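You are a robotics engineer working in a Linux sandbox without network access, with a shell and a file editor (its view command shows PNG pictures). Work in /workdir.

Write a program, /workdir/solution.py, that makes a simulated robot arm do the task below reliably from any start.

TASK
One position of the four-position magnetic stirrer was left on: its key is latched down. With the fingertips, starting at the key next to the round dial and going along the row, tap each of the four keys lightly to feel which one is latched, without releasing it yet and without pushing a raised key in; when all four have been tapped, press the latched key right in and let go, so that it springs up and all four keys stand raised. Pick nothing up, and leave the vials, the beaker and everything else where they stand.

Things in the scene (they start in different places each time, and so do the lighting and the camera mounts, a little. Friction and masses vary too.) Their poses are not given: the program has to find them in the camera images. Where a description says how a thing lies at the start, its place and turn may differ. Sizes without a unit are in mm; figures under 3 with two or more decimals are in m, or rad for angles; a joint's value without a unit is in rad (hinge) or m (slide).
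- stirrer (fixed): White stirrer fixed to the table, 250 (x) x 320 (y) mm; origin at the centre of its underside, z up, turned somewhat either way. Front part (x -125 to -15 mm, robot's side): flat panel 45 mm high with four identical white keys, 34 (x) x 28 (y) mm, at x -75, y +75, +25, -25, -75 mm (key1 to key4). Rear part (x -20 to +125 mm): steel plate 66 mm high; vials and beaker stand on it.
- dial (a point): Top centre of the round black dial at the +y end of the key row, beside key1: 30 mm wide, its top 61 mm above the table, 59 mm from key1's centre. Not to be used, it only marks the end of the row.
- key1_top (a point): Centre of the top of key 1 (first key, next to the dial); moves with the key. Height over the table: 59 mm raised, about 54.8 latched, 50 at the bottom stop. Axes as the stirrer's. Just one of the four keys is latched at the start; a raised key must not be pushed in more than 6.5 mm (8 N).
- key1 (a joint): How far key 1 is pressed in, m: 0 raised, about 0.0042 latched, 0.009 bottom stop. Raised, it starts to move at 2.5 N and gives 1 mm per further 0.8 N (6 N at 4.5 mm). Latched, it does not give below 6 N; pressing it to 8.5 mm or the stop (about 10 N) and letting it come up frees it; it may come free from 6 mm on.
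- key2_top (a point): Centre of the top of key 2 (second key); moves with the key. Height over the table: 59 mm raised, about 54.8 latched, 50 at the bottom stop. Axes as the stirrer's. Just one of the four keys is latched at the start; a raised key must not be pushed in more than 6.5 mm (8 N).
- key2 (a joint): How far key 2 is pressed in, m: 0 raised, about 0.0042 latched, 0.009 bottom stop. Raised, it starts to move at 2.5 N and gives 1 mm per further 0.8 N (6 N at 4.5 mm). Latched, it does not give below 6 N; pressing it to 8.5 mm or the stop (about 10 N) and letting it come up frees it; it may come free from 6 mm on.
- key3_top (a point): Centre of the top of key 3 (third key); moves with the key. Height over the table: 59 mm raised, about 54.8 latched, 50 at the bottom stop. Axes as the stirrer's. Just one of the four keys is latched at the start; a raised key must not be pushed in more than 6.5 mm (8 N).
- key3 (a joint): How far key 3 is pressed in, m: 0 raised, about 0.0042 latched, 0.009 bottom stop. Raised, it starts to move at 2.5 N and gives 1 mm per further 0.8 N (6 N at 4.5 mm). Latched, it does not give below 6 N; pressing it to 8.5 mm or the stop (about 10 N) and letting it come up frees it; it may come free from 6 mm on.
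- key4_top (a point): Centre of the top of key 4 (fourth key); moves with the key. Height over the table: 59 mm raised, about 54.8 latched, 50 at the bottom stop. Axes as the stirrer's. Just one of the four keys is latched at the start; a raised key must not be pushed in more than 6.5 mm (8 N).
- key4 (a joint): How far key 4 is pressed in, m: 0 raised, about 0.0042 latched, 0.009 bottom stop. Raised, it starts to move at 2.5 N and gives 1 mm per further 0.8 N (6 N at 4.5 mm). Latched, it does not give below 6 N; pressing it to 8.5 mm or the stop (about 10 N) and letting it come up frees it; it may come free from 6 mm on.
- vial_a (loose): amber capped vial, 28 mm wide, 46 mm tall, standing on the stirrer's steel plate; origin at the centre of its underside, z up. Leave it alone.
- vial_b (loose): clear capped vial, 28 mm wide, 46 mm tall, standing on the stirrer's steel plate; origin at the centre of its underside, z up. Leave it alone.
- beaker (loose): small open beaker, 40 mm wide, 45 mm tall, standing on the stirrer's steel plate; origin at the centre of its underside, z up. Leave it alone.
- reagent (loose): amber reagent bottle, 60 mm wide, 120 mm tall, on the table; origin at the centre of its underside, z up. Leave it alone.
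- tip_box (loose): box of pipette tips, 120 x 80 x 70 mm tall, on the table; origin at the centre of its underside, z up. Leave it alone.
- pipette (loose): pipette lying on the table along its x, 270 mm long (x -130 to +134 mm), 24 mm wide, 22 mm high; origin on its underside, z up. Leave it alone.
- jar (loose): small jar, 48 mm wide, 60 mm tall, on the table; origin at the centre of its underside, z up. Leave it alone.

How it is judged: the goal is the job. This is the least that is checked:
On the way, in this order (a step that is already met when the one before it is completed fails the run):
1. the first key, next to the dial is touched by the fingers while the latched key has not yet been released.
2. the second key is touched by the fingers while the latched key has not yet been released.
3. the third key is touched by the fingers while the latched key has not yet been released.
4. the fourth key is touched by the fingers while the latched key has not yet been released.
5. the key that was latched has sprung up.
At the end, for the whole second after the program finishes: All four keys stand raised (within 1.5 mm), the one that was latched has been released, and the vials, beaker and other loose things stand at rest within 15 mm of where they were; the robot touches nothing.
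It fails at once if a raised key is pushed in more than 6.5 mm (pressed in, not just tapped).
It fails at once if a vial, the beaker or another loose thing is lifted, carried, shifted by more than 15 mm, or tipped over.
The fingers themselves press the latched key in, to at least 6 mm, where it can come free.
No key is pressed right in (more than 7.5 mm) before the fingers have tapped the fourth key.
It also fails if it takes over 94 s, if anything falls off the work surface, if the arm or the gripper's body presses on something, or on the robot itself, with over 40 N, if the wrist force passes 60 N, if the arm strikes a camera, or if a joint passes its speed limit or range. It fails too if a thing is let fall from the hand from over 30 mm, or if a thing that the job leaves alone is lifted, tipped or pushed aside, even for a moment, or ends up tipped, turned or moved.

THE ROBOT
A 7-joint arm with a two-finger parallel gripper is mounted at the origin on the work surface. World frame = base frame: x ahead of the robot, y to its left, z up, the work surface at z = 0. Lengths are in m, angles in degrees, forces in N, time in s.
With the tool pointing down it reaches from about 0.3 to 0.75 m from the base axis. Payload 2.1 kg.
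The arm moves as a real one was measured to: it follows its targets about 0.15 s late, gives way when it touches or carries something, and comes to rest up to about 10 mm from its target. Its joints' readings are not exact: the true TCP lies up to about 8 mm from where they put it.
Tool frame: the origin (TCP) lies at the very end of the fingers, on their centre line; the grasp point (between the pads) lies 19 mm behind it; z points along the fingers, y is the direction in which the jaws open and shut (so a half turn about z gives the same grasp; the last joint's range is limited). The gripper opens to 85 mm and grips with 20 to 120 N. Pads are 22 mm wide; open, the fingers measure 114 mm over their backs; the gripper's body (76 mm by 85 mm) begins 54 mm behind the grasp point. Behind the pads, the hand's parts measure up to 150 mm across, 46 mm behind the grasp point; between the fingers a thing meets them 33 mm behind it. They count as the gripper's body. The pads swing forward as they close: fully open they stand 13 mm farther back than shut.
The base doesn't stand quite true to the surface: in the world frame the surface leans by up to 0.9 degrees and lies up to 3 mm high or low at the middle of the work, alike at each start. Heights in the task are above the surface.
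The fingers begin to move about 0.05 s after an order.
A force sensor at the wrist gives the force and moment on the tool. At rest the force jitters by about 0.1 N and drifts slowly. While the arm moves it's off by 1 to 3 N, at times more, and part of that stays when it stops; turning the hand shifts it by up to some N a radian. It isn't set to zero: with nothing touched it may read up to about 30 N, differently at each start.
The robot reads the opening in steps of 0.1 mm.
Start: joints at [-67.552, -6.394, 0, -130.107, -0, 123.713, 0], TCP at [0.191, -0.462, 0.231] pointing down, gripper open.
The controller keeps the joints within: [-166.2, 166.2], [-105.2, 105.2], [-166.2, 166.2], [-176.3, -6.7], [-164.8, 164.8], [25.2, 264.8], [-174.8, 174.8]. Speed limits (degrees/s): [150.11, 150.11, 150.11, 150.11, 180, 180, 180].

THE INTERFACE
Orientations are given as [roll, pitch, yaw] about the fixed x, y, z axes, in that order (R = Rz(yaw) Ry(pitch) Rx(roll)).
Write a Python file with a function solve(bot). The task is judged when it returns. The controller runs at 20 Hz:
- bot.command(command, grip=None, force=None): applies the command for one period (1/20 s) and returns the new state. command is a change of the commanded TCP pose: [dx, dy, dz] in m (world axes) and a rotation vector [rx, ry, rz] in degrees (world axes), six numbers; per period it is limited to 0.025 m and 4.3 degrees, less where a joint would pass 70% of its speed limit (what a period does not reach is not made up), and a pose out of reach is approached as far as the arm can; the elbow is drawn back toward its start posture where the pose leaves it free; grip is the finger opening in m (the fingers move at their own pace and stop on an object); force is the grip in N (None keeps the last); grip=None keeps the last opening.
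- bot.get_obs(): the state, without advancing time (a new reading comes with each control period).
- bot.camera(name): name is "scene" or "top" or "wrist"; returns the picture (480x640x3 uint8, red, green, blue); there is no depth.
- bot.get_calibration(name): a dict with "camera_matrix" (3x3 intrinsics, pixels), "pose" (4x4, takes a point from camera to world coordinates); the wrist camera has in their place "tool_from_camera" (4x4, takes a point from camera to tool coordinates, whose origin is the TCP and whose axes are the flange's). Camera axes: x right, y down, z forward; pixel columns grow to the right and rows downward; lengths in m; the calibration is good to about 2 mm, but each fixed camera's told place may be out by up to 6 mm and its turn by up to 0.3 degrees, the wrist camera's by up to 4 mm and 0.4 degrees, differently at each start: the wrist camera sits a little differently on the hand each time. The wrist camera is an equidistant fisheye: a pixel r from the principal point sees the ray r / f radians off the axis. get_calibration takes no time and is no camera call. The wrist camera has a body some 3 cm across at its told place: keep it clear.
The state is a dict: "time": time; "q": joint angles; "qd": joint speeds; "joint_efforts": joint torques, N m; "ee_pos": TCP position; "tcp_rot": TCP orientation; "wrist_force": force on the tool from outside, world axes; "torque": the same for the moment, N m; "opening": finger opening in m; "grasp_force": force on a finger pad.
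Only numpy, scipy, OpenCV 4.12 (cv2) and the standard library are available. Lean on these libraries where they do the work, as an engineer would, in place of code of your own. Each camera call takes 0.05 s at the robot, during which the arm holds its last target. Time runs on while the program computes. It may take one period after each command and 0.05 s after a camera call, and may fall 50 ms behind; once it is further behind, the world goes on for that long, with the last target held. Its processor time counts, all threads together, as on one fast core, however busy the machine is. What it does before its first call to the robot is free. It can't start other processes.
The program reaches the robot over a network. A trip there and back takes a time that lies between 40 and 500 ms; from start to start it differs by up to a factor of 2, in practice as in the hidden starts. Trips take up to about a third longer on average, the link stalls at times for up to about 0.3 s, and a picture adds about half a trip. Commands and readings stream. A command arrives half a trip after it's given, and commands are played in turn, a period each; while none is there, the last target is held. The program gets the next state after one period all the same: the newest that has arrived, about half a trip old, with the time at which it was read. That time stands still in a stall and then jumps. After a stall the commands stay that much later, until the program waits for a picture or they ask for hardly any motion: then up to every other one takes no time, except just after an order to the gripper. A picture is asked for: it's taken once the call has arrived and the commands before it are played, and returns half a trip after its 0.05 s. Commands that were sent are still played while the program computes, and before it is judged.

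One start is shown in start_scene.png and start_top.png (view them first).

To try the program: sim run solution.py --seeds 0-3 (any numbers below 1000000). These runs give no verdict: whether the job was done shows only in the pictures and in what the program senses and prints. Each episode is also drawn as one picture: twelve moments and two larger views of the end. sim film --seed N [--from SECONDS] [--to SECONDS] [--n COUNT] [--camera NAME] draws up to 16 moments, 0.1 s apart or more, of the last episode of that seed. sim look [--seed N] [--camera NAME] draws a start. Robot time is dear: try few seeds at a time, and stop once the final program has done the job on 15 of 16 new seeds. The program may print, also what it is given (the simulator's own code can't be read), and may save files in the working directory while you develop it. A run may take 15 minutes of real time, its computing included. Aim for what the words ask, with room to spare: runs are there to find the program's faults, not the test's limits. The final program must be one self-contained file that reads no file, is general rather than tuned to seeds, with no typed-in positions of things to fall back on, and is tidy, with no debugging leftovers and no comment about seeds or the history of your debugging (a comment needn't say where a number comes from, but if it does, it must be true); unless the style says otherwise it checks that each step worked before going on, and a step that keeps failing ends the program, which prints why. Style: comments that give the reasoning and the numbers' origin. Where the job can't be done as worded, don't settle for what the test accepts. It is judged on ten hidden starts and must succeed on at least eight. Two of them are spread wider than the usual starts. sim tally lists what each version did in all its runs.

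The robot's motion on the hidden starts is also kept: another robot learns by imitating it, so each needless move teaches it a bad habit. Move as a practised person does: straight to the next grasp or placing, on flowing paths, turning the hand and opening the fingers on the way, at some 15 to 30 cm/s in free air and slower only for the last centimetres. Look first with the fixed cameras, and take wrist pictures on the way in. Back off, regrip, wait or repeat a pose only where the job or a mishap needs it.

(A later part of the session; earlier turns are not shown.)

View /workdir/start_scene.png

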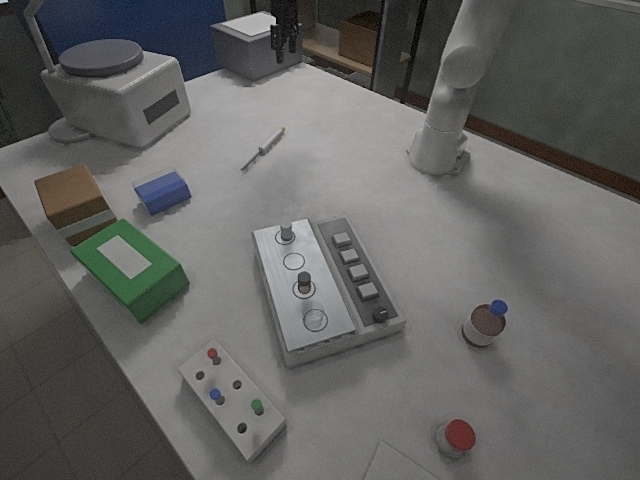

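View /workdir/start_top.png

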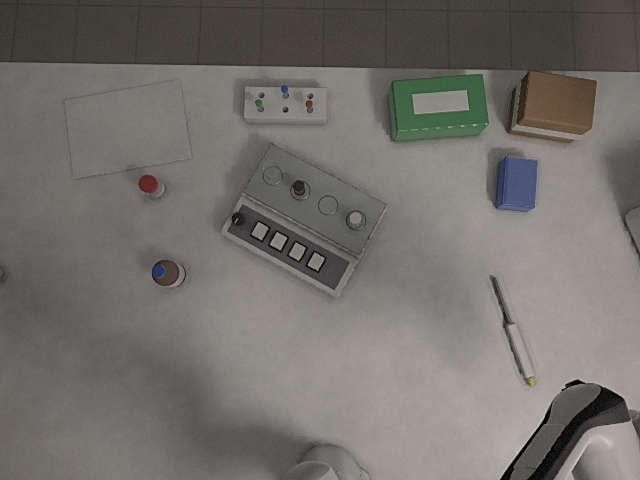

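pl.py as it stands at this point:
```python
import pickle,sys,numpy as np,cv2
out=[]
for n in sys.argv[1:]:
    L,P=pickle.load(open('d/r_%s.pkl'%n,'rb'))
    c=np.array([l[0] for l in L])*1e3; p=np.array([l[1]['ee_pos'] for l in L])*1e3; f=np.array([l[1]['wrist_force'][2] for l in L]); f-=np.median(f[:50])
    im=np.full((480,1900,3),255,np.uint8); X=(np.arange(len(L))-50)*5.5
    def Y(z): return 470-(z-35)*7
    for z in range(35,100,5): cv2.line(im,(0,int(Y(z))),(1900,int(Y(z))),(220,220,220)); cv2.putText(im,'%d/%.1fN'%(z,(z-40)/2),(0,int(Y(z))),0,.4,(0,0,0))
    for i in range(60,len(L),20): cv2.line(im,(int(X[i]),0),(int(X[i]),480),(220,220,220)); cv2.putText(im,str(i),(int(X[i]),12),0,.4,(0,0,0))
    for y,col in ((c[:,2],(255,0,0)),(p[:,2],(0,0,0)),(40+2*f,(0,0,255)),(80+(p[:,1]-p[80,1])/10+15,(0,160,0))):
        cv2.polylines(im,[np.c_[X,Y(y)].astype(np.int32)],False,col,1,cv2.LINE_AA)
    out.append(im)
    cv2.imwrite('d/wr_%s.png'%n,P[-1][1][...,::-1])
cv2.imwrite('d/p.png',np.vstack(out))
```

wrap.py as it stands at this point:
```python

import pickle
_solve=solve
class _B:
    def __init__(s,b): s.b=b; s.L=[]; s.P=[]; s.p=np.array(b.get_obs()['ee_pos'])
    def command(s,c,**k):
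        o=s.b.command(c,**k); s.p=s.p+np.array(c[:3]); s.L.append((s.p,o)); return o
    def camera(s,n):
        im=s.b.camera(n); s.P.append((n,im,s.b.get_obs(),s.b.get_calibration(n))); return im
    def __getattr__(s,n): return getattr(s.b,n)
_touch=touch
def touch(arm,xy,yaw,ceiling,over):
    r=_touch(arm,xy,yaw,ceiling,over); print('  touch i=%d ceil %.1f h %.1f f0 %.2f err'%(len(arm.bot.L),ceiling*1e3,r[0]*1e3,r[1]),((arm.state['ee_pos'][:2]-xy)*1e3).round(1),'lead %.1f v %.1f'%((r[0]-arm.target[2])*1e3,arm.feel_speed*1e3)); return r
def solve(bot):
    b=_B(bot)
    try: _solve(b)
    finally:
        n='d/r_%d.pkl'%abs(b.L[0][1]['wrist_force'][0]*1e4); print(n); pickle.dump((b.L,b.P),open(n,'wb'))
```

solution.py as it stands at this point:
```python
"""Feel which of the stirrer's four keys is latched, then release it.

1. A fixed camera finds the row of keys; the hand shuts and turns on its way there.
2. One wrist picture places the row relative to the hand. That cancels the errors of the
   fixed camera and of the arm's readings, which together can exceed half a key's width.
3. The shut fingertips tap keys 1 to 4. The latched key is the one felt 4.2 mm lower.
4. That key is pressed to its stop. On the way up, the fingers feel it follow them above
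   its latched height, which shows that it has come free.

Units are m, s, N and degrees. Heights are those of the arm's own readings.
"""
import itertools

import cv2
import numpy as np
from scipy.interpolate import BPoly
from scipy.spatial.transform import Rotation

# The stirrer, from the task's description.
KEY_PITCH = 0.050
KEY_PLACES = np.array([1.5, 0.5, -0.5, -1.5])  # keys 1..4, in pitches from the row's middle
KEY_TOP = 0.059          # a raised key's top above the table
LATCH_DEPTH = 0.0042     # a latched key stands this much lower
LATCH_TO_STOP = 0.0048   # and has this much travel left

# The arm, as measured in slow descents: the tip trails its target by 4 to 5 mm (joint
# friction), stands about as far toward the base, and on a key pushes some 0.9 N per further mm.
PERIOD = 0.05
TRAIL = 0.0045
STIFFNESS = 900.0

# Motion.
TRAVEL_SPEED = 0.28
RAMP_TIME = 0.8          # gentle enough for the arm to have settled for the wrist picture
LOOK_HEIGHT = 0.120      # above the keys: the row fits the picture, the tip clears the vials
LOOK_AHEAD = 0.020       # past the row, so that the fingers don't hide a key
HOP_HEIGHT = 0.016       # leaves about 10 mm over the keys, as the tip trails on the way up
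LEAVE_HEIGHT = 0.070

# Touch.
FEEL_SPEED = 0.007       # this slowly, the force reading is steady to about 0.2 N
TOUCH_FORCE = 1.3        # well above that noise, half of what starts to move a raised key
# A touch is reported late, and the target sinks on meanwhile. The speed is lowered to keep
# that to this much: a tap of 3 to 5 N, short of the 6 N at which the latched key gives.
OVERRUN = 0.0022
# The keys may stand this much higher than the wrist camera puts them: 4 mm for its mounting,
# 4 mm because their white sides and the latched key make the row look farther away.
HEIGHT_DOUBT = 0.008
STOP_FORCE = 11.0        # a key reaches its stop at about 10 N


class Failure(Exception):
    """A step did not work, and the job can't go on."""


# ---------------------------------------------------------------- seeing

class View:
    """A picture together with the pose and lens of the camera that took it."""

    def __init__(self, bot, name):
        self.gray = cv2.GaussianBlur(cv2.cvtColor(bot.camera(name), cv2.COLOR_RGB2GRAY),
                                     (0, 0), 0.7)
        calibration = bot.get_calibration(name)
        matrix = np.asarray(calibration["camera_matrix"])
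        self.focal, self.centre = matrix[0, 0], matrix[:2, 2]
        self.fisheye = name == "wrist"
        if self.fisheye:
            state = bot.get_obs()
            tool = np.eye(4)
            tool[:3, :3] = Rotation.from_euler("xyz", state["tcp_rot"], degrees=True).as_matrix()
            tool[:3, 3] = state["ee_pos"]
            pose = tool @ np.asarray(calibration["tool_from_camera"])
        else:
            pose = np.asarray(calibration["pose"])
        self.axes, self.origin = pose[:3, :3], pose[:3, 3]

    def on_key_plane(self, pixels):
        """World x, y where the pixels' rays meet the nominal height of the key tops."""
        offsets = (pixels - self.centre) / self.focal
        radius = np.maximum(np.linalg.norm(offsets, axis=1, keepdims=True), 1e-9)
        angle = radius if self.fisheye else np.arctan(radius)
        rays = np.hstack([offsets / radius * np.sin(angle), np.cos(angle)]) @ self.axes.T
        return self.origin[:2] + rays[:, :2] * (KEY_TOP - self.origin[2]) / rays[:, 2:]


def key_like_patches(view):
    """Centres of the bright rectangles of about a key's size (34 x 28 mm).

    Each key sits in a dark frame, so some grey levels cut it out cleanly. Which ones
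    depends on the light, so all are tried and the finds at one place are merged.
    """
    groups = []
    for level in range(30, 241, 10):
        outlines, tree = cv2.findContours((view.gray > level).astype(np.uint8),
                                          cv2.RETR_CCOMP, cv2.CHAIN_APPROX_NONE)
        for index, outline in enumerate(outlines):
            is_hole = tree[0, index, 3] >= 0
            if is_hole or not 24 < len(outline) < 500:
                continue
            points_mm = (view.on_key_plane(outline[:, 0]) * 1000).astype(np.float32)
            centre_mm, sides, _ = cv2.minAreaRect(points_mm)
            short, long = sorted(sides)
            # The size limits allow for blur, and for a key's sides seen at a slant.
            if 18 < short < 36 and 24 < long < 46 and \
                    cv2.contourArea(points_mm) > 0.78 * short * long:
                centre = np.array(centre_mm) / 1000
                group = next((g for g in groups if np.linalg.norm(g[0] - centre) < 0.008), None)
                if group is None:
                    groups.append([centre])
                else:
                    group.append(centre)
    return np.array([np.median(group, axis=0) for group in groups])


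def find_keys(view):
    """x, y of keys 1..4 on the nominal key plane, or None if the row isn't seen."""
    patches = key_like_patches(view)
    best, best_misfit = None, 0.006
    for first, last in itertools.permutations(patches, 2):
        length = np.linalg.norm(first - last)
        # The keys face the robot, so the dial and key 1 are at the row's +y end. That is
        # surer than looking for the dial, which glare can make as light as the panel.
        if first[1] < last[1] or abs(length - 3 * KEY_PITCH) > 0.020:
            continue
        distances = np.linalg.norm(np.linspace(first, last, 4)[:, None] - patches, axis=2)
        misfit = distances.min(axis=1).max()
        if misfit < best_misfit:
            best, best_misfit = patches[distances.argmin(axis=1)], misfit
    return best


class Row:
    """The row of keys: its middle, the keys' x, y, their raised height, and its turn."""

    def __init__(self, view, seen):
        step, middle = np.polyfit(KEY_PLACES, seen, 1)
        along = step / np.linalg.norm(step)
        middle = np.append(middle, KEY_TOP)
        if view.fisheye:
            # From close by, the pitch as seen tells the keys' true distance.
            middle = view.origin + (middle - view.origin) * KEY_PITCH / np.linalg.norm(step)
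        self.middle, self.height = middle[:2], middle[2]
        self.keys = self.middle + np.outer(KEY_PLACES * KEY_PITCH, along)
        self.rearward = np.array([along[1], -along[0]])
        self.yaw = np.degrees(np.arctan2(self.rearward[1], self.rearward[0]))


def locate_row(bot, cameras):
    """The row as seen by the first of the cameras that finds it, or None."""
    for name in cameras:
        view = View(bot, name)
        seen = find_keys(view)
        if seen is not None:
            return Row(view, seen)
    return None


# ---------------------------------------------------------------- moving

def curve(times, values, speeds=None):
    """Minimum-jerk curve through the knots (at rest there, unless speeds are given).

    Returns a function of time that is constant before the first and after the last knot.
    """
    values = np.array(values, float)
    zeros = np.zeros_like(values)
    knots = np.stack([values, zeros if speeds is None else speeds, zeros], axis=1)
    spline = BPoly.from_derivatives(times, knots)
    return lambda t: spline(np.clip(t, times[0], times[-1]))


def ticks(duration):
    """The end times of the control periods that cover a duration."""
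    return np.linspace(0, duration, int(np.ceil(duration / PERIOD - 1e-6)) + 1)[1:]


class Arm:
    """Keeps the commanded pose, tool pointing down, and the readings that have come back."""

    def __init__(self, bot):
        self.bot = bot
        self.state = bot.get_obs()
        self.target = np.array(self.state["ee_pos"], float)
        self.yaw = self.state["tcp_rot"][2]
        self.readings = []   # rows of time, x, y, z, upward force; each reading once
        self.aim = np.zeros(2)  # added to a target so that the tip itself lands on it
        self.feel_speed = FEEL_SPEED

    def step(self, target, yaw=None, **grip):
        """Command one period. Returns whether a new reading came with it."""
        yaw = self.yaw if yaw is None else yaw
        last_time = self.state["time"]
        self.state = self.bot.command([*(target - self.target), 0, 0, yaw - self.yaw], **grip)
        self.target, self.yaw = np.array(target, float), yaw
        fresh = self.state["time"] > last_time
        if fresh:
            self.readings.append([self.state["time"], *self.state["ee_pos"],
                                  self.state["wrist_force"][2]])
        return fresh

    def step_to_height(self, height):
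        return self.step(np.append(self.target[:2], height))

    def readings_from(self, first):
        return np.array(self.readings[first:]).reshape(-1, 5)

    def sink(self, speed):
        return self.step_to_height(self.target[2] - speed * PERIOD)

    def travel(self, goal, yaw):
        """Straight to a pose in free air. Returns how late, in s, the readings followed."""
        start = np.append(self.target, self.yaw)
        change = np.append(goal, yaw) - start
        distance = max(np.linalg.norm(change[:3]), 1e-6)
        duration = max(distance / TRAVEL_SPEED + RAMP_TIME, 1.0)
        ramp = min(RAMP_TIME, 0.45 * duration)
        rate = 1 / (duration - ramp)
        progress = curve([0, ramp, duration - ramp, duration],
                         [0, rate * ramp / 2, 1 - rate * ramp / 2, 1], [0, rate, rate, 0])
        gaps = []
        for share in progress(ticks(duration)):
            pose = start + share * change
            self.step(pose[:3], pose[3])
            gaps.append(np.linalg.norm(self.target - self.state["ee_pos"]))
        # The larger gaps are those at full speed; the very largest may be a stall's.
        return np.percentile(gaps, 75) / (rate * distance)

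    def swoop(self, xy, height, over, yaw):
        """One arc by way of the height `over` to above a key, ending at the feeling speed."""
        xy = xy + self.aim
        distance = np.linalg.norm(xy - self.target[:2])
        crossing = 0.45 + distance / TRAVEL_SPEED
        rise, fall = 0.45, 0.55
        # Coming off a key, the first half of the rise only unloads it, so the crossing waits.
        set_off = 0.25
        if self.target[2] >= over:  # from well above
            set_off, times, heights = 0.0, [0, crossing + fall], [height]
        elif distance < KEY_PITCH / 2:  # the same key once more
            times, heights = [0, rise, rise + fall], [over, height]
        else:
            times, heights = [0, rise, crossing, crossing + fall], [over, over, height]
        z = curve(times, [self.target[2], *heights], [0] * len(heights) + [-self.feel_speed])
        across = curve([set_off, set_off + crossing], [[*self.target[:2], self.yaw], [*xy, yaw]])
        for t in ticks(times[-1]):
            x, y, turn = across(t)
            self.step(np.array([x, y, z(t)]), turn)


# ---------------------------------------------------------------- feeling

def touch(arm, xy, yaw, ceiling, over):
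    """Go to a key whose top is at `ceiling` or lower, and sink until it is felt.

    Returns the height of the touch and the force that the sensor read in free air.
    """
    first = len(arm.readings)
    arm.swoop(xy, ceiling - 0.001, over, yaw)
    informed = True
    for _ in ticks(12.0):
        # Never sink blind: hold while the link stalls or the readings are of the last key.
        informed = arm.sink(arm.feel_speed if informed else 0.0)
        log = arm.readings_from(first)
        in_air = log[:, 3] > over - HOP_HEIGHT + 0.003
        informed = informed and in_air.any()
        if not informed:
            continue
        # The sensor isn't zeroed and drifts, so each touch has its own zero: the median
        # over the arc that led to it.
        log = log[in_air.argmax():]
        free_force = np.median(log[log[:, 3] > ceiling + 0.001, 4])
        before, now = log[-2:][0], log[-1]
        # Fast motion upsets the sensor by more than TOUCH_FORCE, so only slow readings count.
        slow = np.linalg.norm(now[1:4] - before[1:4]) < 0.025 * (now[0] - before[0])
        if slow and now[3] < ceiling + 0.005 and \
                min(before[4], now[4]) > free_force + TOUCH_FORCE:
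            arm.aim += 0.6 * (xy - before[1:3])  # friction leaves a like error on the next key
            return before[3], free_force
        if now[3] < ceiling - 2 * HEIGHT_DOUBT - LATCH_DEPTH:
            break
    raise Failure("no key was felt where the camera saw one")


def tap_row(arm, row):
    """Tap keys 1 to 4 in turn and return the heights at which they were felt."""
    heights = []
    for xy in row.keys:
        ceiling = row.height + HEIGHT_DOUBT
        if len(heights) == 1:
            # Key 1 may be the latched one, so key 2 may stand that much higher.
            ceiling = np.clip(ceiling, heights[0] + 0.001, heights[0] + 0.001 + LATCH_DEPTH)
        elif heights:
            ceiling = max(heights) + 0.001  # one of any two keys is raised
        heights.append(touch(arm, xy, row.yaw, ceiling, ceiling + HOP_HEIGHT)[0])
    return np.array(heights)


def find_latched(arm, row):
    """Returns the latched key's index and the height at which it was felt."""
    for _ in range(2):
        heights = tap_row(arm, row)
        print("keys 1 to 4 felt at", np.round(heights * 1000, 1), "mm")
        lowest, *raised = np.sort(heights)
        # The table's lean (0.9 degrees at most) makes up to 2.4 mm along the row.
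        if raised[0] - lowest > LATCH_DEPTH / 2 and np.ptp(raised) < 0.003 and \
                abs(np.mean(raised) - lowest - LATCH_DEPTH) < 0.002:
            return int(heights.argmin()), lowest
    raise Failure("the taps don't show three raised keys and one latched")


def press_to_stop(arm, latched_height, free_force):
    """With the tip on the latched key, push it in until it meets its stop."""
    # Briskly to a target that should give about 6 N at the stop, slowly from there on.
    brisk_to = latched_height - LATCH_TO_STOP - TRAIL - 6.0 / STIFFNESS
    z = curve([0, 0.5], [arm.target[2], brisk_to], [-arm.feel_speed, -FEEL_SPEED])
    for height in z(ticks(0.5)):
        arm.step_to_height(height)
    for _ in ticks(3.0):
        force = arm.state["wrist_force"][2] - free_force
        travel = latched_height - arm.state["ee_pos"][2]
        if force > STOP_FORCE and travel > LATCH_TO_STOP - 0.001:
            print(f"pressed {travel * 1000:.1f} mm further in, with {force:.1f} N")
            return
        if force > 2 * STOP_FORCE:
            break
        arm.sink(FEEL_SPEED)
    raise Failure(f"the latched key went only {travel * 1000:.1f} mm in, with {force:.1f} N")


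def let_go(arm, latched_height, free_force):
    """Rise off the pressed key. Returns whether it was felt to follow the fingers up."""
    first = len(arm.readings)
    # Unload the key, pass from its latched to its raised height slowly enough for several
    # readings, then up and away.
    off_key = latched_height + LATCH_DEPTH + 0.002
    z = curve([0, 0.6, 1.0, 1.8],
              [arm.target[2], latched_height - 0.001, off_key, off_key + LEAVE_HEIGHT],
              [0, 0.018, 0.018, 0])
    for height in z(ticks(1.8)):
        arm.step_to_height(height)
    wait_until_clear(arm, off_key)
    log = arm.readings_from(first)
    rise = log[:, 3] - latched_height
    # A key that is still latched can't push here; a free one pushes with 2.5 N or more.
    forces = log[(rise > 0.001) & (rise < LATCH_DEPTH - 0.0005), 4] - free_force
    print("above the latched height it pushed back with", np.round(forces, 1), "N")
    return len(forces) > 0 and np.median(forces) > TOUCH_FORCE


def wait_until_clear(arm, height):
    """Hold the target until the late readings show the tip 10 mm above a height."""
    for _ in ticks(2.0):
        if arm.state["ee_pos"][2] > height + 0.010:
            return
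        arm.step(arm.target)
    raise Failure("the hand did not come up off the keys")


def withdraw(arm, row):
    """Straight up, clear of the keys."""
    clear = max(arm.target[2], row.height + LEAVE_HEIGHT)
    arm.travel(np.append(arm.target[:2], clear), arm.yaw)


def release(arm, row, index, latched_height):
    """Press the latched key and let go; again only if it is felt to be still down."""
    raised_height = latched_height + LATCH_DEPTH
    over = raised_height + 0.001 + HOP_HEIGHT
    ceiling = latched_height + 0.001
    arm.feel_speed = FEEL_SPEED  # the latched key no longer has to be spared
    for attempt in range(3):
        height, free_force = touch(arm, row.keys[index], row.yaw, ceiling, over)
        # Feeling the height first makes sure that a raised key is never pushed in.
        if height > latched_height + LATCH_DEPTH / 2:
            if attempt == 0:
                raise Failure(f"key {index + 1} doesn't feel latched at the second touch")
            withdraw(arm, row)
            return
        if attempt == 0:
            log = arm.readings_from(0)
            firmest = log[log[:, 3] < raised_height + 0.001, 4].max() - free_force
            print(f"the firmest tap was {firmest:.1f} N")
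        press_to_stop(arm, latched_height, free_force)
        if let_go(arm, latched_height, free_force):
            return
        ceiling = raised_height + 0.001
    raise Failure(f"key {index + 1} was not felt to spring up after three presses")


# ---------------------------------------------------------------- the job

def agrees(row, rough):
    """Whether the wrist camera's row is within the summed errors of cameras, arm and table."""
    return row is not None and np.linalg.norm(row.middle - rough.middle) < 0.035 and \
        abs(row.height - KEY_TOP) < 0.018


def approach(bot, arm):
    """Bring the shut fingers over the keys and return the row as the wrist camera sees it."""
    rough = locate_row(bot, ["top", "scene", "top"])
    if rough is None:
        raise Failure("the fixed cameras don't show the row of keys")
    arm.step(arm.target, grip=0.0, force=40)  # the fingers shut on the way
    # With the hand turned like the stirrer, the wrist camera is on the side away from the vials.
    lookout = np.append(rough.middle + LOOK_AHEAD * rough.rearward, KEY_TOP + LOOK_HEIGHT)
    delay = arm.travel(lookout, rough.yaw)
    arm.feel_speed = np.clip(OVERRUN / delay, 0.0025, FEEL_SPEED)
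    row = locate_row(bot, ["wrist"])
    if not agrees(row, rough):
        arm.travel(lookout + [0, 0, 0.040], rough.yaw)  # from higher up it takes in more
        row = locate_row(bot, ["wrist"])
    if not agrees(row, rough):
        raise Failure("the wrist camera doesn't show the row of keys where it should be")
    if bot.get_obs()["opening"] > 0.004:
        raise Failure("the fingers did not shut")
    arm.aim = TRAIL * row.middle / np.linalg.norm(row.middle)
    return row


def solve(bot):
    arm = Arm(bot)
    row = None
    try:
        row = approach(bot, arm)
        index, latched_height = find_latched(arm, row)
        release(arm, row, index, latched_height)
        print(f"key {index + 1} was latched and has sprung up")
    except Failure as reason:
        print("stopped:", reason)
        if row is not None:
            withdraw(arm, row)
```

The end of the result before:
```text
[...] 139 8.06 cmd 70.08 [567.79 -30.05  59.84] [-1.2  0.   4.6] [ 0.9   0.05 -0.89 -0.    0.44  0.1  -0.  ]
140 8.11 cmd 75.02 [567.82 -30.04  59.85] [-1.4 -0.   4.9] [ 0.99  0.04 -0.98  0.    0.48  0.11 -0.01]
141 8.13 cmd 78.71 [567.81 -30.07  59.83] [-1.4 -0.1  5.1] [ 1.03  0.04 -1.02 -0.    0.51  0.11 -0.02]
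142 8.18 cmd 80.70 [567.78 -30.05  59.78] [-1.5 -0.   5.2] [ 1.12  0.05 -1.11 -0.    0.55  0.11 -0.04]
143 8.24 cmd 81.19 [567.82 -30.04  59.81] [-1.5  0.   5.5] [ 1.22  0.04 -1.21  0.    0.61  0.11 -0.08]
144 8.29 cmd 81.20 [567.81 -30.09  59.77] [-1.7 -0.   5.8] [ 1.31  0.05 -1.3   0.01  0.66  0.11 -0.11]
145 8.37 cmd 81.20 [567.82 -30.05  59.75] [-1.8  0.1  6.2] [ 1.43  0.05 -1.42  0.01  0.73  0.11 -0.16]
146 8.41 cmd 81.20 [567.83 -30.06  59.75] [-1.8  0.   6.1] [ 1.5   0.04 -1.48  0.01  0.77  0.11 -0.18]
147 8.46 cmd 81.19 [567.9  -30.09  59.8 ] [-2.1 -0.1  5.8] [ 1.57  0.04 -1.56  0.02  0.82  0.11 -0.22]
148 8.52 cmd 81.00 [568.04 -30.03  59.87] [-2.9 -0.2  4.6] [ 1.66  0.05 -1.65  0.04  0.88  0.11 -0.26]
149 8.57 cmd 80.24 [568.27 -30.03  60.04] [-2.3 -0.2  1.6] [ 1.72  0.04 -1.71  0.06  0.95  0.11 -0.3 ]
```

```bash
cd /workdir; cat > ed4.py <<'E'
s=open('solution.py').read()
def rep(a,b):
    global s
    assert s.count(a)==1,a
    s=s.replace(a,b)
rep('''# that to this much: a tap of 3 to 5 N, short of the 6 N at which the latched key gives.
OVERRUN = 0.0022
''','''# that to this much, a tap of about 3 N on a raised key.
OVERRUN = 0.0025
# The latched key doesn't yield, so the force on it climbs by up to 2 N per mm. Down where it
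# may be, only this share of the speed is used, to stay short of the 6 N at which it gives.
WARY_SHARE = 0.55
''')
rep('''        # Coming off a key, the first half of the rise only unloads it, so the crossing waits.
        set_off = 0.25
        if self.target[2] >= over:  # from well above
            set_off, times, heights = 0.0, [0, crossing + fall], [height]
''','''        # Coming off a key, the first half of the rise only unloads it: that starts at once,
        # and the crossing waits for it.
        set_off, lift_speed = 0.22, 0.06
        if self.target[2] >= over:  # from well above
            set_off = lift_speed = 0.0
            times, heights = [0, crossing + fall], [height]
''')
rep('''        z = curve(times, [self.target[2], *heights], [0] * len(heights) + [-self.feel_speed])
''','''        speeds = np.zeros(len(times))
        speeds[[0, -1]] = lift_speed, -self.feel_speed
        z = curve(times, [self.target[2], *heights], speeds)
''')
rep("def touch(arm, xy, yaw, ceiling, over):","def touch(arm, xy, yaw, ceiling, over, wary_below=-np.inf):")
rep('''and sink until it is felt.

    Returns''','''and sink until it is felt.

    The target arcs there by way of the height `over`, and slows further under `wary_below`.
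    Returns''')
rep('''    for _ in ticks(12.0):
''','''    for _ in ticks(15.0):
        speed = arm.feel_speed * (WARY_SHARE if arm.target[2] < wary_below else 1.0)
''')
rep("arm.sink(arm.feel_speed if informed else 0.0)","arm.sink(speed if informed else 0.0)")
rep('''        heights.append(touch(arm, xy, row.yaw, ceiling, ceiling + HOP_HEIGHT)[0])
''','''        # The highest that this key can stand if latched, less 2 mm by which the tip trails.
        wary_below = max(heights, default=ceiling) - LATCH_DEPTH - 0.002
        height, _ = touch(arm, xy, row.yaw, ceiling, ceiling + HOP_HEIGHT, wary_below)
        heights.append(height)
''')
open('solution.py','w').write(s)
w=open('wrap.py').read()
w=w.replace("xy,yaw,ceiling,over)","xy,yaw,ceiling,over,*a)")
open('wrap.py','w').write(w)
E
python3 ed4.py; cat solution.py wrap.py > dev.py; sim run dev.py --seeds 201,206,4 | tee o.txt; python3 pl.py $(grep -o 'r_[0-9]*' o.txt | cut -c3-)
```

View /workdir/d/p.png

```text
seed 201: ran (23.46 s)
  peaks (forces smoothed over 0.04 s; joint_speed as a share of its limit): {'wrist_N': 13.38, 'joint_speed': 0.18}
  printed:
      touch i=148 ceil 67.1 h 60.0 f0 1.79 err [ 0.2 -3. ] lead 4.7 v 4.6
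      touch i=199 ceil 65.2 h 64.6 f0 1.93 err [-0.5 -2.4] lead 6.2 v 4.6
      touch i=249 ceil 65.6 h 64.8 f0 1.98 err [-0.7  0.1] lead 6.0 v 4.6
      touch i=299 ceil 65.8 h 65.0 f0 1.88 err [-1.   1.4] lead 5.6 v 4.6
    keys 1 to 4 felt at [60.  64.6 64.8 65. ] mm
      touch i=352 ceil 61.0 h 60.0 f0 1.77 err [-0.9  2.7] lead 7.7 v 7.0
    the firmest tap was 4.7 N
    pressed 5.0 mm further in, with 11.2 N
    above the latched height it pushed back with [4.3 3.8 3.4 3. ] N
    key 1 was latched and has sprung up
    d/r_10504.pkl
seed 206: ran (23.56 s)
  peaks (forces smoothed over 0.04 s; joint_speed as a share of its limit): {'wrist_N': 15.35, 'joint_speed': 0.16}
  printed:
      touch i=141 ceil 67.0 h 60.0 f0 3.60 err [-1.8 -2.8] lead 4.2 v 4.7
      touch i=189 ceil 65.2 h 64.6 f0 3.83 err [ 0.7 -2.4] lead 6.0 v 4.7
      touch i=239 ceil 65.6 h 64.8 f0 3.74 err [ 0.2 -0.3] lead 6.3 v 4.7
      touch i=290 ceil 65.8 h 65.0 f0 3.62 err [0.1 1. ] lead 6.5 v 4.7
    keys 1 to 4 felt at [60.  64.6 64.8 65. ] mm
      touch i=345 ceil 61.0 h 60.0 f0 3.69 err [-0.8  3.2] lead 8.4 v 7.0
    the firmest tap was 4.8 N
    pressed 5.0 mm further in, with 11.0 N
    above the latched height it pushed back with [4.9 4.2 3.9 3.8 3.5 2.6] N
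    key 1 was latched and has sprung up
    d/r_96332.pkl
seed 4: ran (20.41 s)
  peaks (forces smoothed over 0.04 s; joint_speed as a share of its limit): {'wrist_N': 15.6, 'joint_speed': 0.22}
  printed:
      touch i=105 ceil 65.3 h 63.9 f0 -2.60 err [-1.8 -1.7] lead 3.5 v 5.2
      touch i=150 ceil 65.3 h 64.1 f0 -2.37 err [ 1.7 -1.8] lead 5.2 v 5.2
      touch i=196 ceil 65.1 h 64.2 f0 -2.21 err [ 0.6 -1. ] lead 5.7 v 5.2
      touch i=264 ceil 65.2 h 59.9 f0 -2.67 err [ 0.1 -0.1] lead 4.8 v 5.2
    keys 1 to 4 felt at [63.9 64.1 64.2 59.9] mm
      touch i=304 ceil 60.9 h 59.8 f0 -2.50 err [-1.4  0.3] lead 6.5 v 7.0
    the firmest tap was 3.4 N
    pressed 5.1 mm further in, with 17.2 N
    above the latched height it pushed back with [3.9 3.6 3.4 2.8] N
    key 4 was latched and has sprung up
    d/r_84750.pkl
seed 4 drawn, picture: /workdir/pics/film_25_4.png
seed 201 drawn, picture: /workdir/pics/film_25_201.png
seed 206 drawn, picture: /workdir/pics/film_25_206.png
3 run
```

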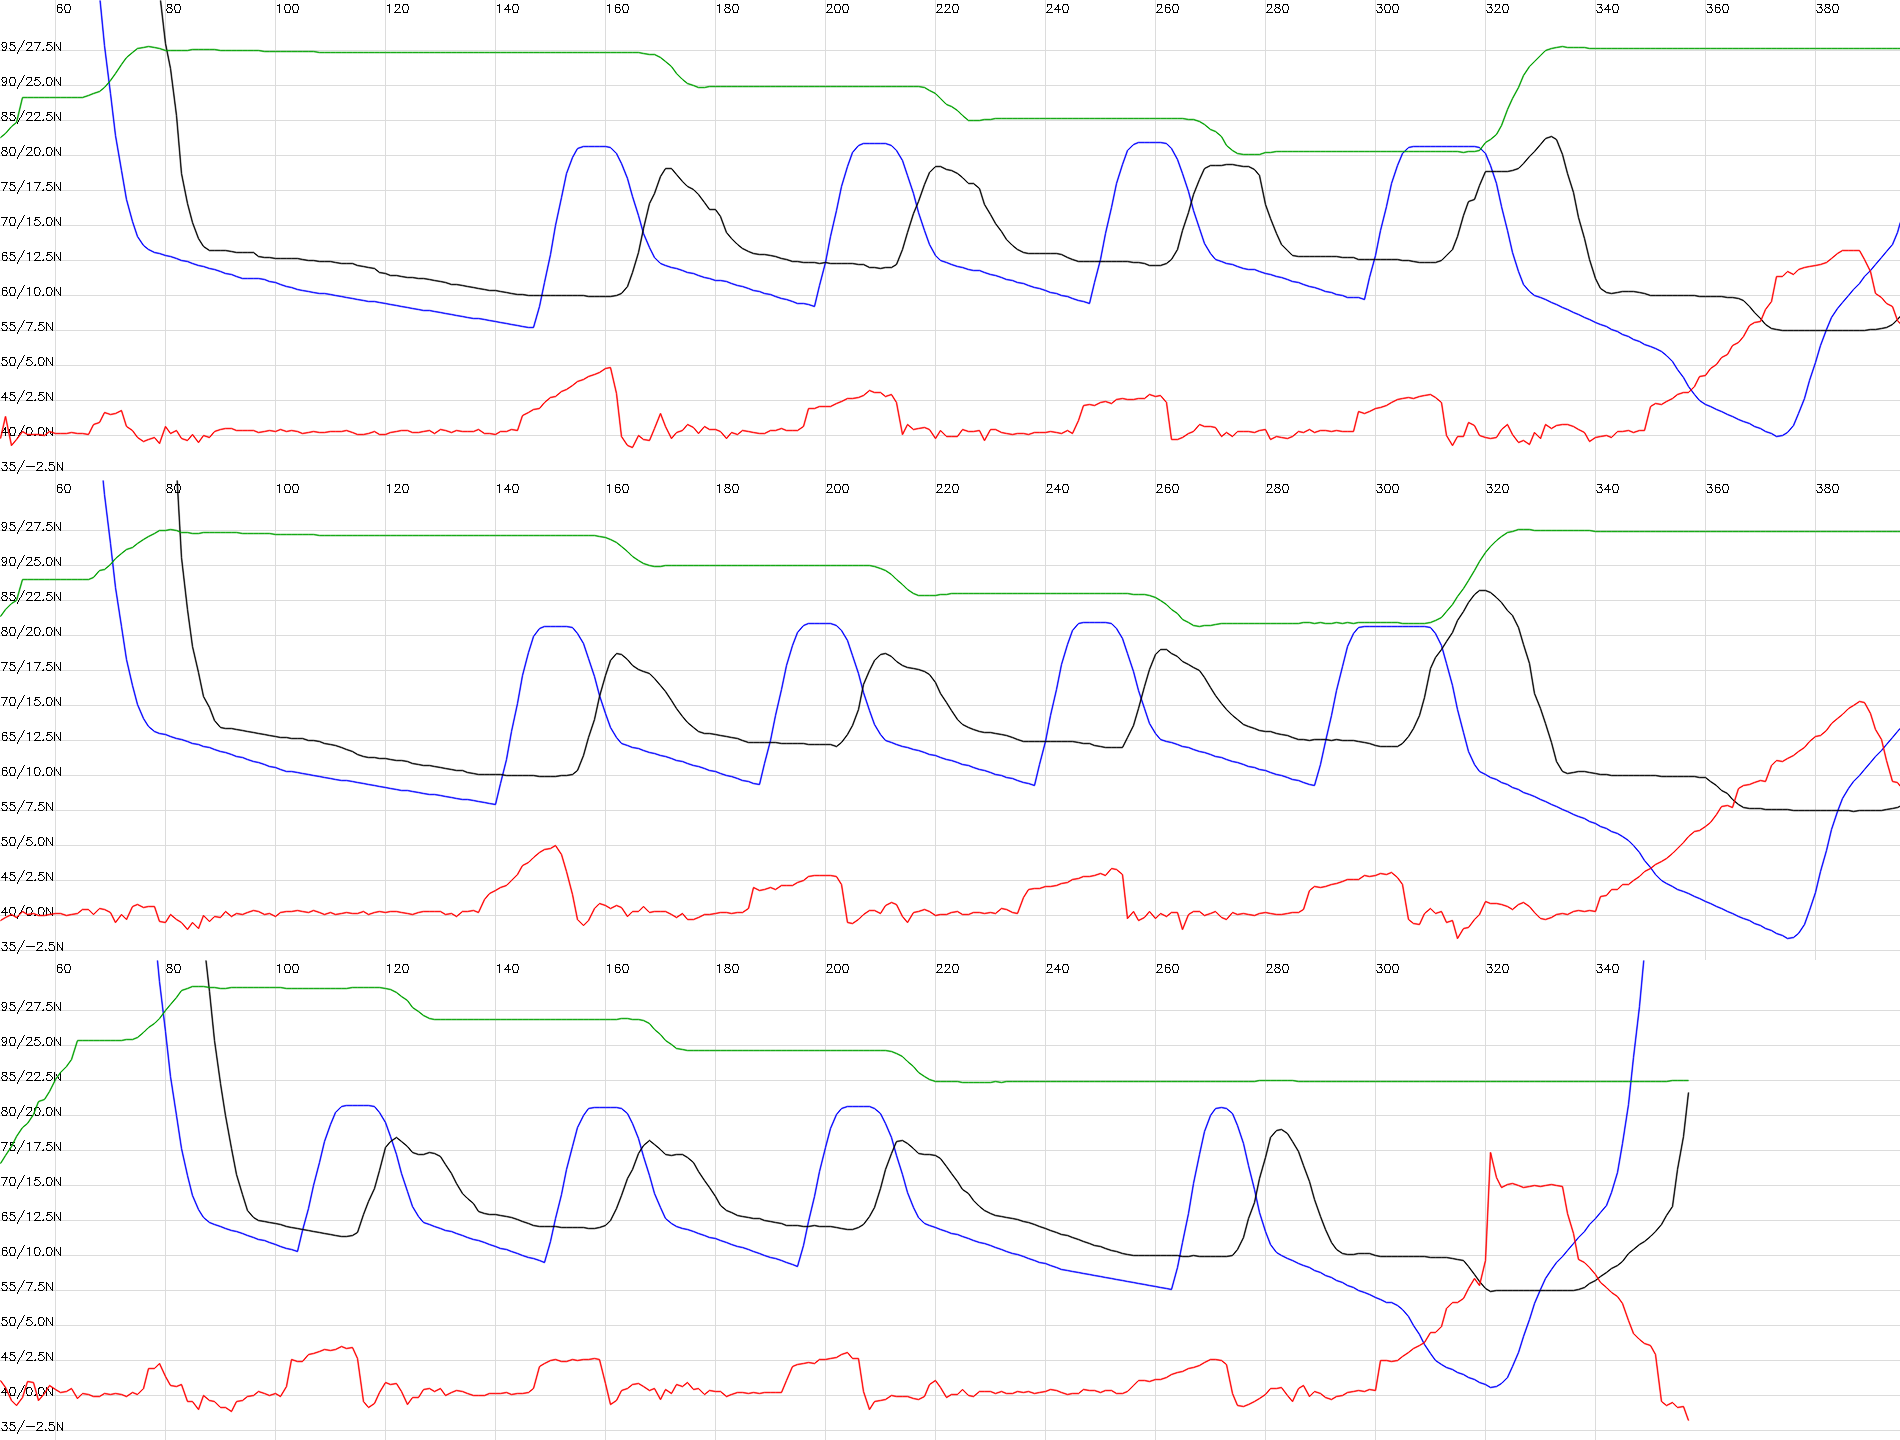

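```bash
cd /workdir; sim run solution.py --seeds 300-307 | grep -v drawn; sim run solution.py --seeds 308-315 | grep -v drawn; sim tally; ls pics | grep _3[01][0-9]
```

```text
seed 300: ran (21.48 s)
  peaks (forces smoothed over 0.04 s; joint_speed as a share of its limit): {'wrist_N': 14.79, 'joint_speed': 0.16}
  printed:
    keys 1 to 4 felt at [64.3 60.  64.7 64.9] mm
    the firmest tap was 2.3 N
    pressed 5.0 mm further in, with 14.2 N
    above the latched height it pushed back with [4.4 3.9 3.4 2.7] N
    key 2 was latched and has sprung up
seed 301: ran (23.59 s)
  peaks (forces smoothed over 0.04 s; joint_speed as a share of its limit): {'wrist_N': 16.07, 'joint_speed': 0.18}
  printed:
    keys 1 to 4 felt at [64.2 59.8 64.4 64.6] mm
    the firmest tap was 2.9 N
    pressed 5.0 mm further in, with 14.8 N
    above the latched height it pushed back with [4.2 3.9 3.4 3.2 2.6] N
    key 2 was latched and has sprung up
seed 302: ran (22.98 s)
  peaks (forces smoothed over 0.04 s; joint_speed as a share of its limit): {'wrist_N': 17.86, 'joint_speed': 0.21}
  printed:
    keys 1 to 4 felt at [64.1 64.2 64.2 59.8] mm
    the firmest tap was 2.7 N
    pressed 5.0 mm further in, with 16.6 N
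    above the latched height it pushed back with [4.7 4.6 3.8 3.4 2.7] N
    key 4 was latched and has sprung up
seed 303: ran (24.53 s)
  peaks (forces smoothed over 0.04 s; joint_speed as a share of its limit): {'wrist_N': 16.52, 'joint_speed': 0.2}
  printed:
    keys 1 to 4 felt at [64.2 64.3 59.8 64.4] mm
    the firmest tap was 2.9 N
    pressed 5.0 mm further in, with 14.5 N
    above the latched height it pushed back with [5.  4.2 3.1 2.9] N
    key 3 was latched and has sprung up
seed 304: ran (22.65 s)
  peaks (forces smoothed over 0.04 s; joint_speed as a share of its limit): {'wrist_N': 15.63, 'joint_speed': 0.19}
  printed:
    keys 1 to 4 felt at [64.1 64.2 59.9 64.5] mm
    the firmest tap was 3.0 N
    pressed 5.0 mm further in, with 14.4 N
    above the latched height it pushed back with [4.3 3.8 3.2 2.6] N
    key 3 was latched and has sprung up
seed 305: ran (22.21 s)
  peaks (forces smoothed over 0.04 s; joint_speed as a share of its limit): {'wrist_N': 14.08, 'joint_speed': 0.16}
  printed:
    keys 1 to 4 felt at [64.2 64.4 64.5 60.2] mm
    the firmest tap was 3.4 N
    pressed 5.0 mm further in, with 12.1 N
    above the latched height it pushed back with [4.5 4.  3.  2.5] N
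    key 4 was latched and has sprung up
seed 306: ran (23.89 s)
  peaks (forces smoothed over 0.04 s; joint_speed as a share of its limit): {'wrist_N': 13.59, 'joint_speed': 0.17}
  printed:
    keys 1 to 4 felt at [64.7 60.5 65.1 65.4] mm
    the firmest tap was 2.9 N
    pressed 5.0 mm further in, with 11.2 N
    above the latched height it pushed back with [4.7 3.8 3.6 3.  2.7] N
    key 2 was latched and has sprung up
seed 307: ran (24.72 s)
  peaks (forces smoothed over 0.04 s; joint_speed as a share of its limit): {'wrist_N': 14.58, 'joint_speed': 0.18}
  printed:
    keys 1 to 4 felt at [64.2 59.8 64.2 64.3] mm
    the firmest tap was 3.3 N
    pressed 4.9 mm further in, with 12.4 N
    above the latched height it pushed back with [4.7 4.  3.7 3.4 2.8] N
    key 2 was latched and has sprung up
8 run
seed 308: ran (25.83 s)
  peaks (forces smoothed over 0.04 s; joint_speed as a share of its limit): {'wrist_N': 14.82, 'joint_speed': 0.16}
  printed:
    keys 1 to 4 felt at [64.5 64.7 60.5 65.2] mm
    the firmest tap was 2.5 N
    pressed 4.9 mm further in, with 14.2 N
    above the latched height it pushed back with [4.9 4.1 3.6 3.2 2.5] N
    key 3 was latched and has sprung up
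seed 309: ran (24.6 s)
  peaks (forces smoothed over 0.04 s; joint_speed as a share of its limit): {'wrist_N': 15.35, 'joint_speed': 0.19}
  printed:
    keys 1 to 4 felt at [64.7 64.9 65.1 60.9] mm
    the firmest tap was 2.3 N
    pressed 4.9 mm further in, with 11.2 N
    above the latched height it pushed back with [4.3 4.2 3.8 3.2 2.8 2.5] N
    key 4 was latched and has sprung up
seed 310: ran (23.91 s)
  peaks (forces smoothed over 0.04 s; joint_speed as a share of its limit): {'wrist_N': 15.36, 'joint_speed': 0.2}
  printed:
    keys 1 to 4 felt at [64.1 64.1 64.2 59.9] mm
    the firmest tap was 3.5 N
    pressed 5.0 mm further in, with 14.9 N
    above the latched height it pushed back with [4.2 4.1 3.5 3.2 2.9] N
    key 4 was latched and has sprung up
seed 311: ran (24.74 s)
  peaks (forces smoothed over 0.04 s; joint_speed as a share of its limit): {'wrist_N': 15.63, 'joint_speed': 0.19}
  printed:
    keys 1 to 4 felt at [64.1 59.8 64.3 64.3] mm
    the firmest tap was 2.7 N
    pressed 5.0 mm further in, with 13.0 N
    above the latched height it pushed back with [4.5 4.2 3.3 2.8] N
    key 2 was latched and has sprung up
seed 312: ran (23.8 s)
  peaks (forces smoothed over 0.04 s; joint_speed as a share of its limit): {'wrist_N': 15.59, 'joint_speed': 0.17}
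  printed:
    keys 1 to 4 felt at [64.4 64.7 60.4 65.1] mm
    the firmest tap was 2.8 N
    pressed 4.9 mm further in, with 14.3 N
    above the latched height it pushed back with [4.4 4.3] N
    key 3 was latched and has sprung up
seed 313: ran (24.51 s)
  peaks (forces smoothed over 0.04 s; joint_speed as a share of its limit): {'wrist_N': 14.56, 'joint_speed': 0.17}
  printed:
    keys 1 to 4 felt at [64.4 60.1 64.7 64.9] mm
    the firmest tap was 2.6 N
    pressed 5.1 mm further in, with 11.2 N
    above the latched height it pushed back with [4.3 3.6 3.8 3.2 2.6] N
    key 2 was latched and has sprung up
seed 314: ran (21.22 s)
  peaks (forces smoothed over 0.04 s; joint_speed as a share of its limit): {'wrist_N': 17.33, 'joint_speed': 0.18}
  printed:
    keys 1 to 4 felt at [64.3 64.4 64.5 60.4] mm
    the firmest tap was 2.8 N
    pressed 5.0 mm further in, with 19.4 N
    above the latched height it pushed back with [4.9 4.3 3.9 3.4] N
    key 4 was latched and has sprung up
seed 315: ran (23.67 s)
  peaks (forces smoothed over 0.04 s; joint_speed as a share of its limit): {'wrist_N': 14.27, 'joint_speed': 0.18}
  printed:
    keys 1 to 4 felt at [64.1 59.8 64.4 64.5] mm
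    the firmest tap was 2.5 N
    pressed 5.0 mm further in, with 11.1 N
    above the latched height it pushed back with [4.5 4.2 3.7 3.4 2.9] N
    key 2 was latched and has sprung up
8 run
version 1, grab.py: 2 runs, on seeds 0-1; peak wrist force 0 N, highest fall 0 mm, largest shift of a thing to be left alone 0 mm
version 2, exp1.py: 2 runs, on seeds 0-1; peak wrist force 8 N, highest fall 0 mm, largest shift of a thing to be left alone 0 mm
version 3, dev.py: 3 runs, on seeds 2-4; peak wrist force 19 N, highest fall 0 mm, largest shift of a thing to be left alone 0 mm
version 4, dev.py: 4 runs, on seeds 3-4,13,25; peak wrist force 17 N, highest fall 0 mm, largest shift of a thing to be left alone 0 mm
version 5, dev.py: 1 runs, on seeds 35; peak wrist force 15 N, highest fall 0 mm, largest shift of a thing to be left alone 0 mm
version 6, solution.py: 8 runs, on seeds 96,200-206; peak wrist force 18 N, highest fall 0 mm, largest shift of a thing to be left alone 0 mm
version 7, dev.py: 2 runs, on seeds 201,206; peak wrist force 15 N, highest fall 0 mm, largest shift of a thing to be left alone 0 mm
version 8, dev.py: 3 runs, on seeds 4,201,206; peak wrist force 16 N, highest fall 0 mm, largest shift of a thing to be left alone 0 mm
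version 9, solution.py as it stands: 16 runs, on seeds 300-315; peak wrist force 18 N, highest fall 0 mm, largest shift of a thing to be left alone 0 mm
film_33_300.png
film_33_301.png
film_33_302.png
film_33_303.png
film_33_304.png
film_33_305.png
film_33_306.png
film_33_307.png
film_41_308.png
film_41_309.png
film_41_310.png
film_41_311.png
film_41_312.png
film_41_313.png
film_41_314.png
film_41_315.png
```

```bash
cd /workdir; python3 -c "
import cv2,glob,numpy as np
F=sorted(glob.glob('pics/film_*_3[01][0-9].png'),key=lambda f:f[-7:])
I=[cv2.resize(cv2.imread(f)[815:965,130:470],None,fx=1.4,fy=1.4,interpolation=cv2.INTER_CUBIC) for f in F]
cv2.imwrite('d/m.png',np.vstack([np.hstack(I[i:i+4]) for i in range(0,16,4)]))"; sim film --seed 312 --from 5 --to 23 --n 16 --camera wrist
```

View /workdir/d/m.png

```text
picture: /workdir/pics/part_0_312.png
```

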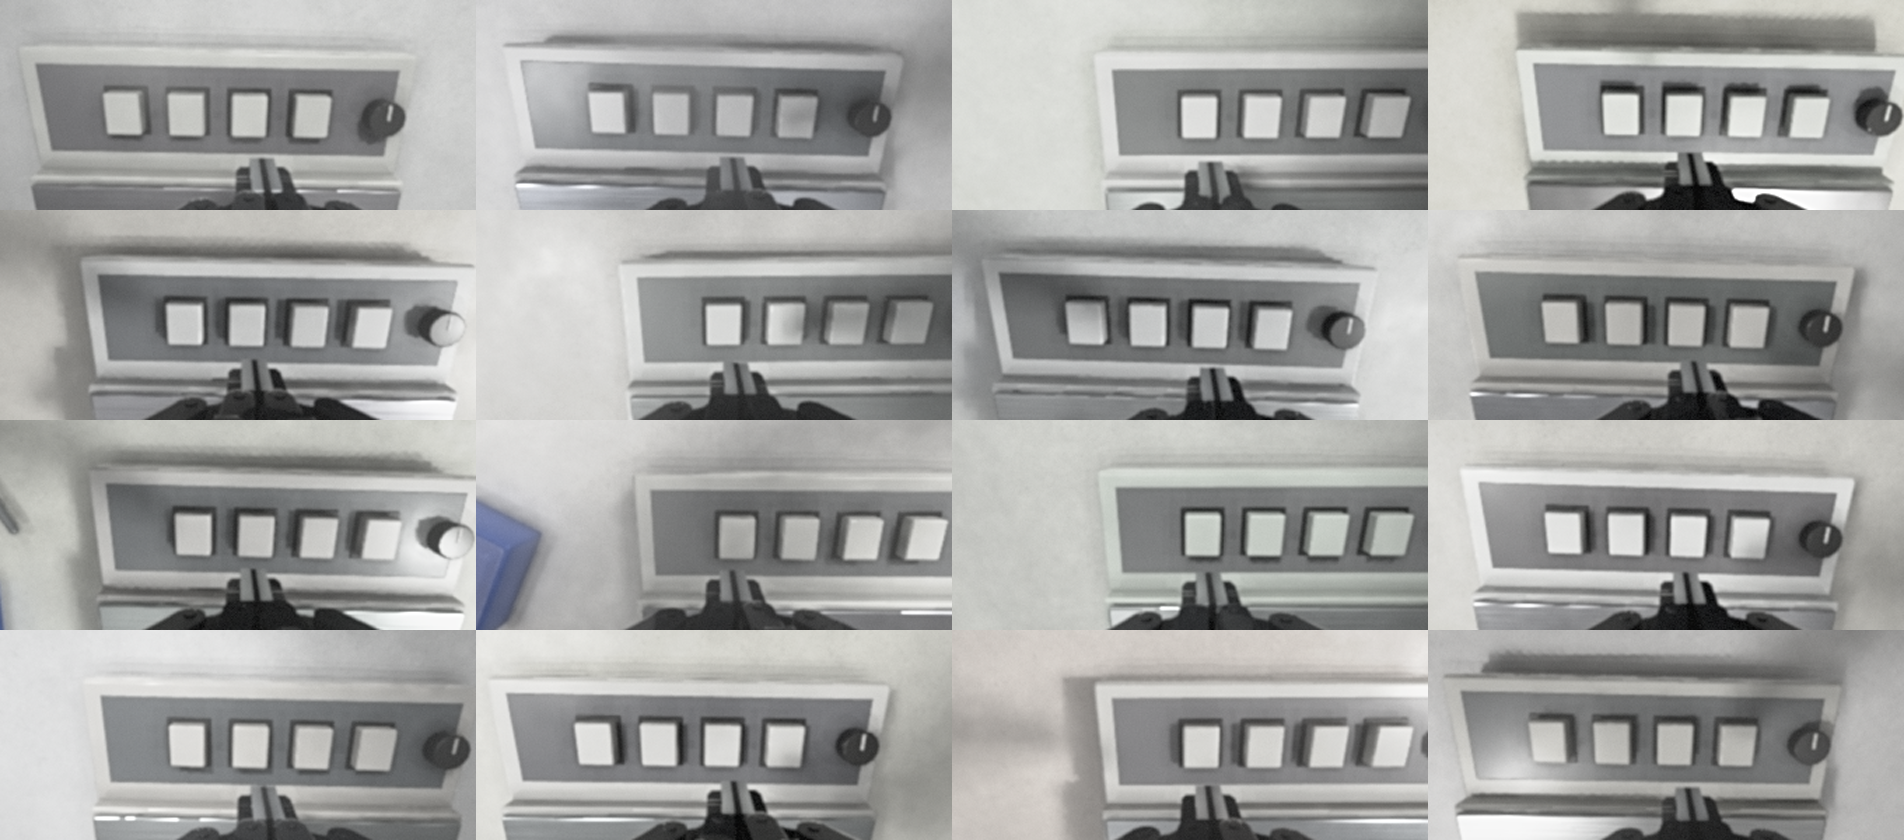

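View /workdir/pics/part_0_312.png

```bash
cd /workdir; rm -rf ed*.py t?.py a?.py dev.py exp1.py grab.py vis.py wrap.py pl.py o.txt looks d __pycache__; ls; grep -n -i "seed\|open(\|pickle" solution.py; sim tally | tail -1
```

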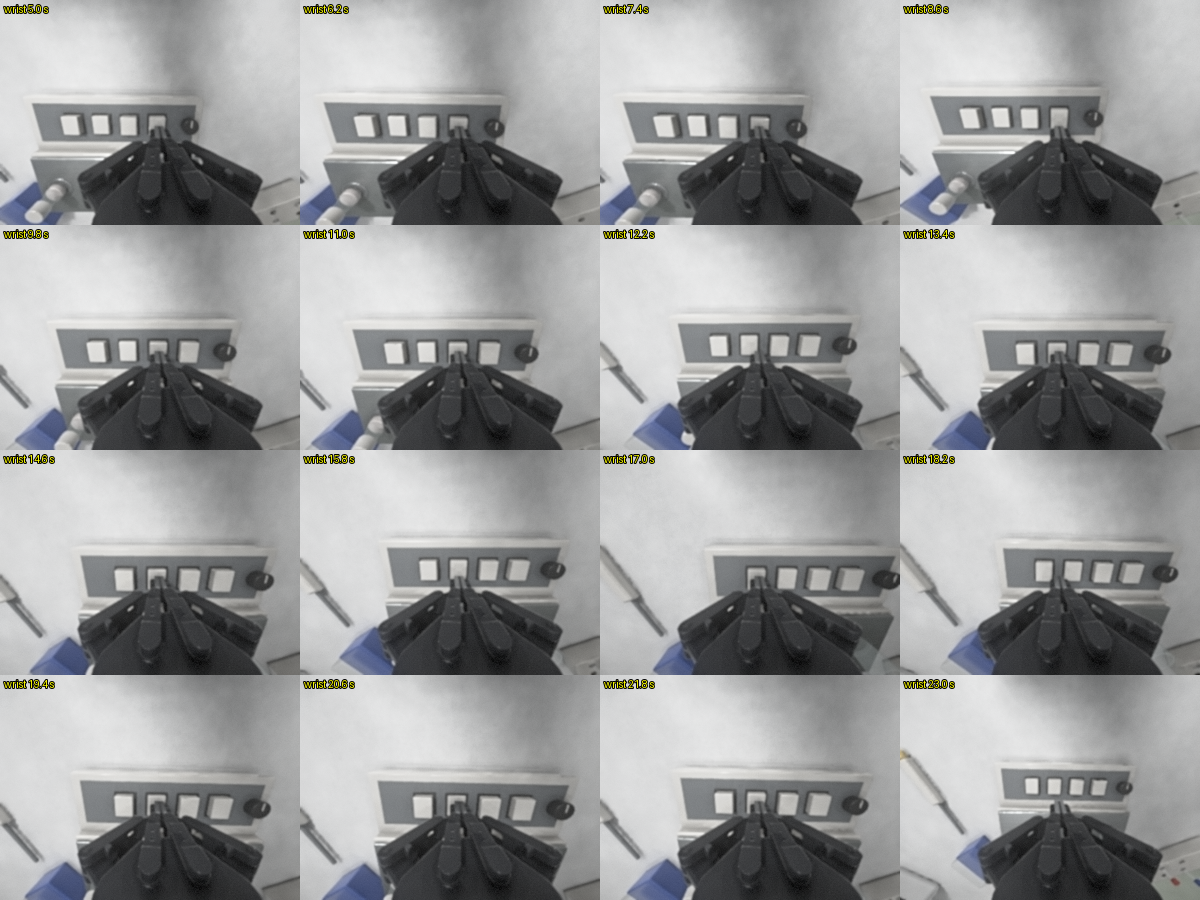

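```text
pics
solution.py
start_scene.png
start_top.png
version 9, solution.py as it stands: 16 runs, on seeds 300-315; peak wrist force 18 N, highest fall 0 mm, largest shift of a thing to be left alone 0 mm
```

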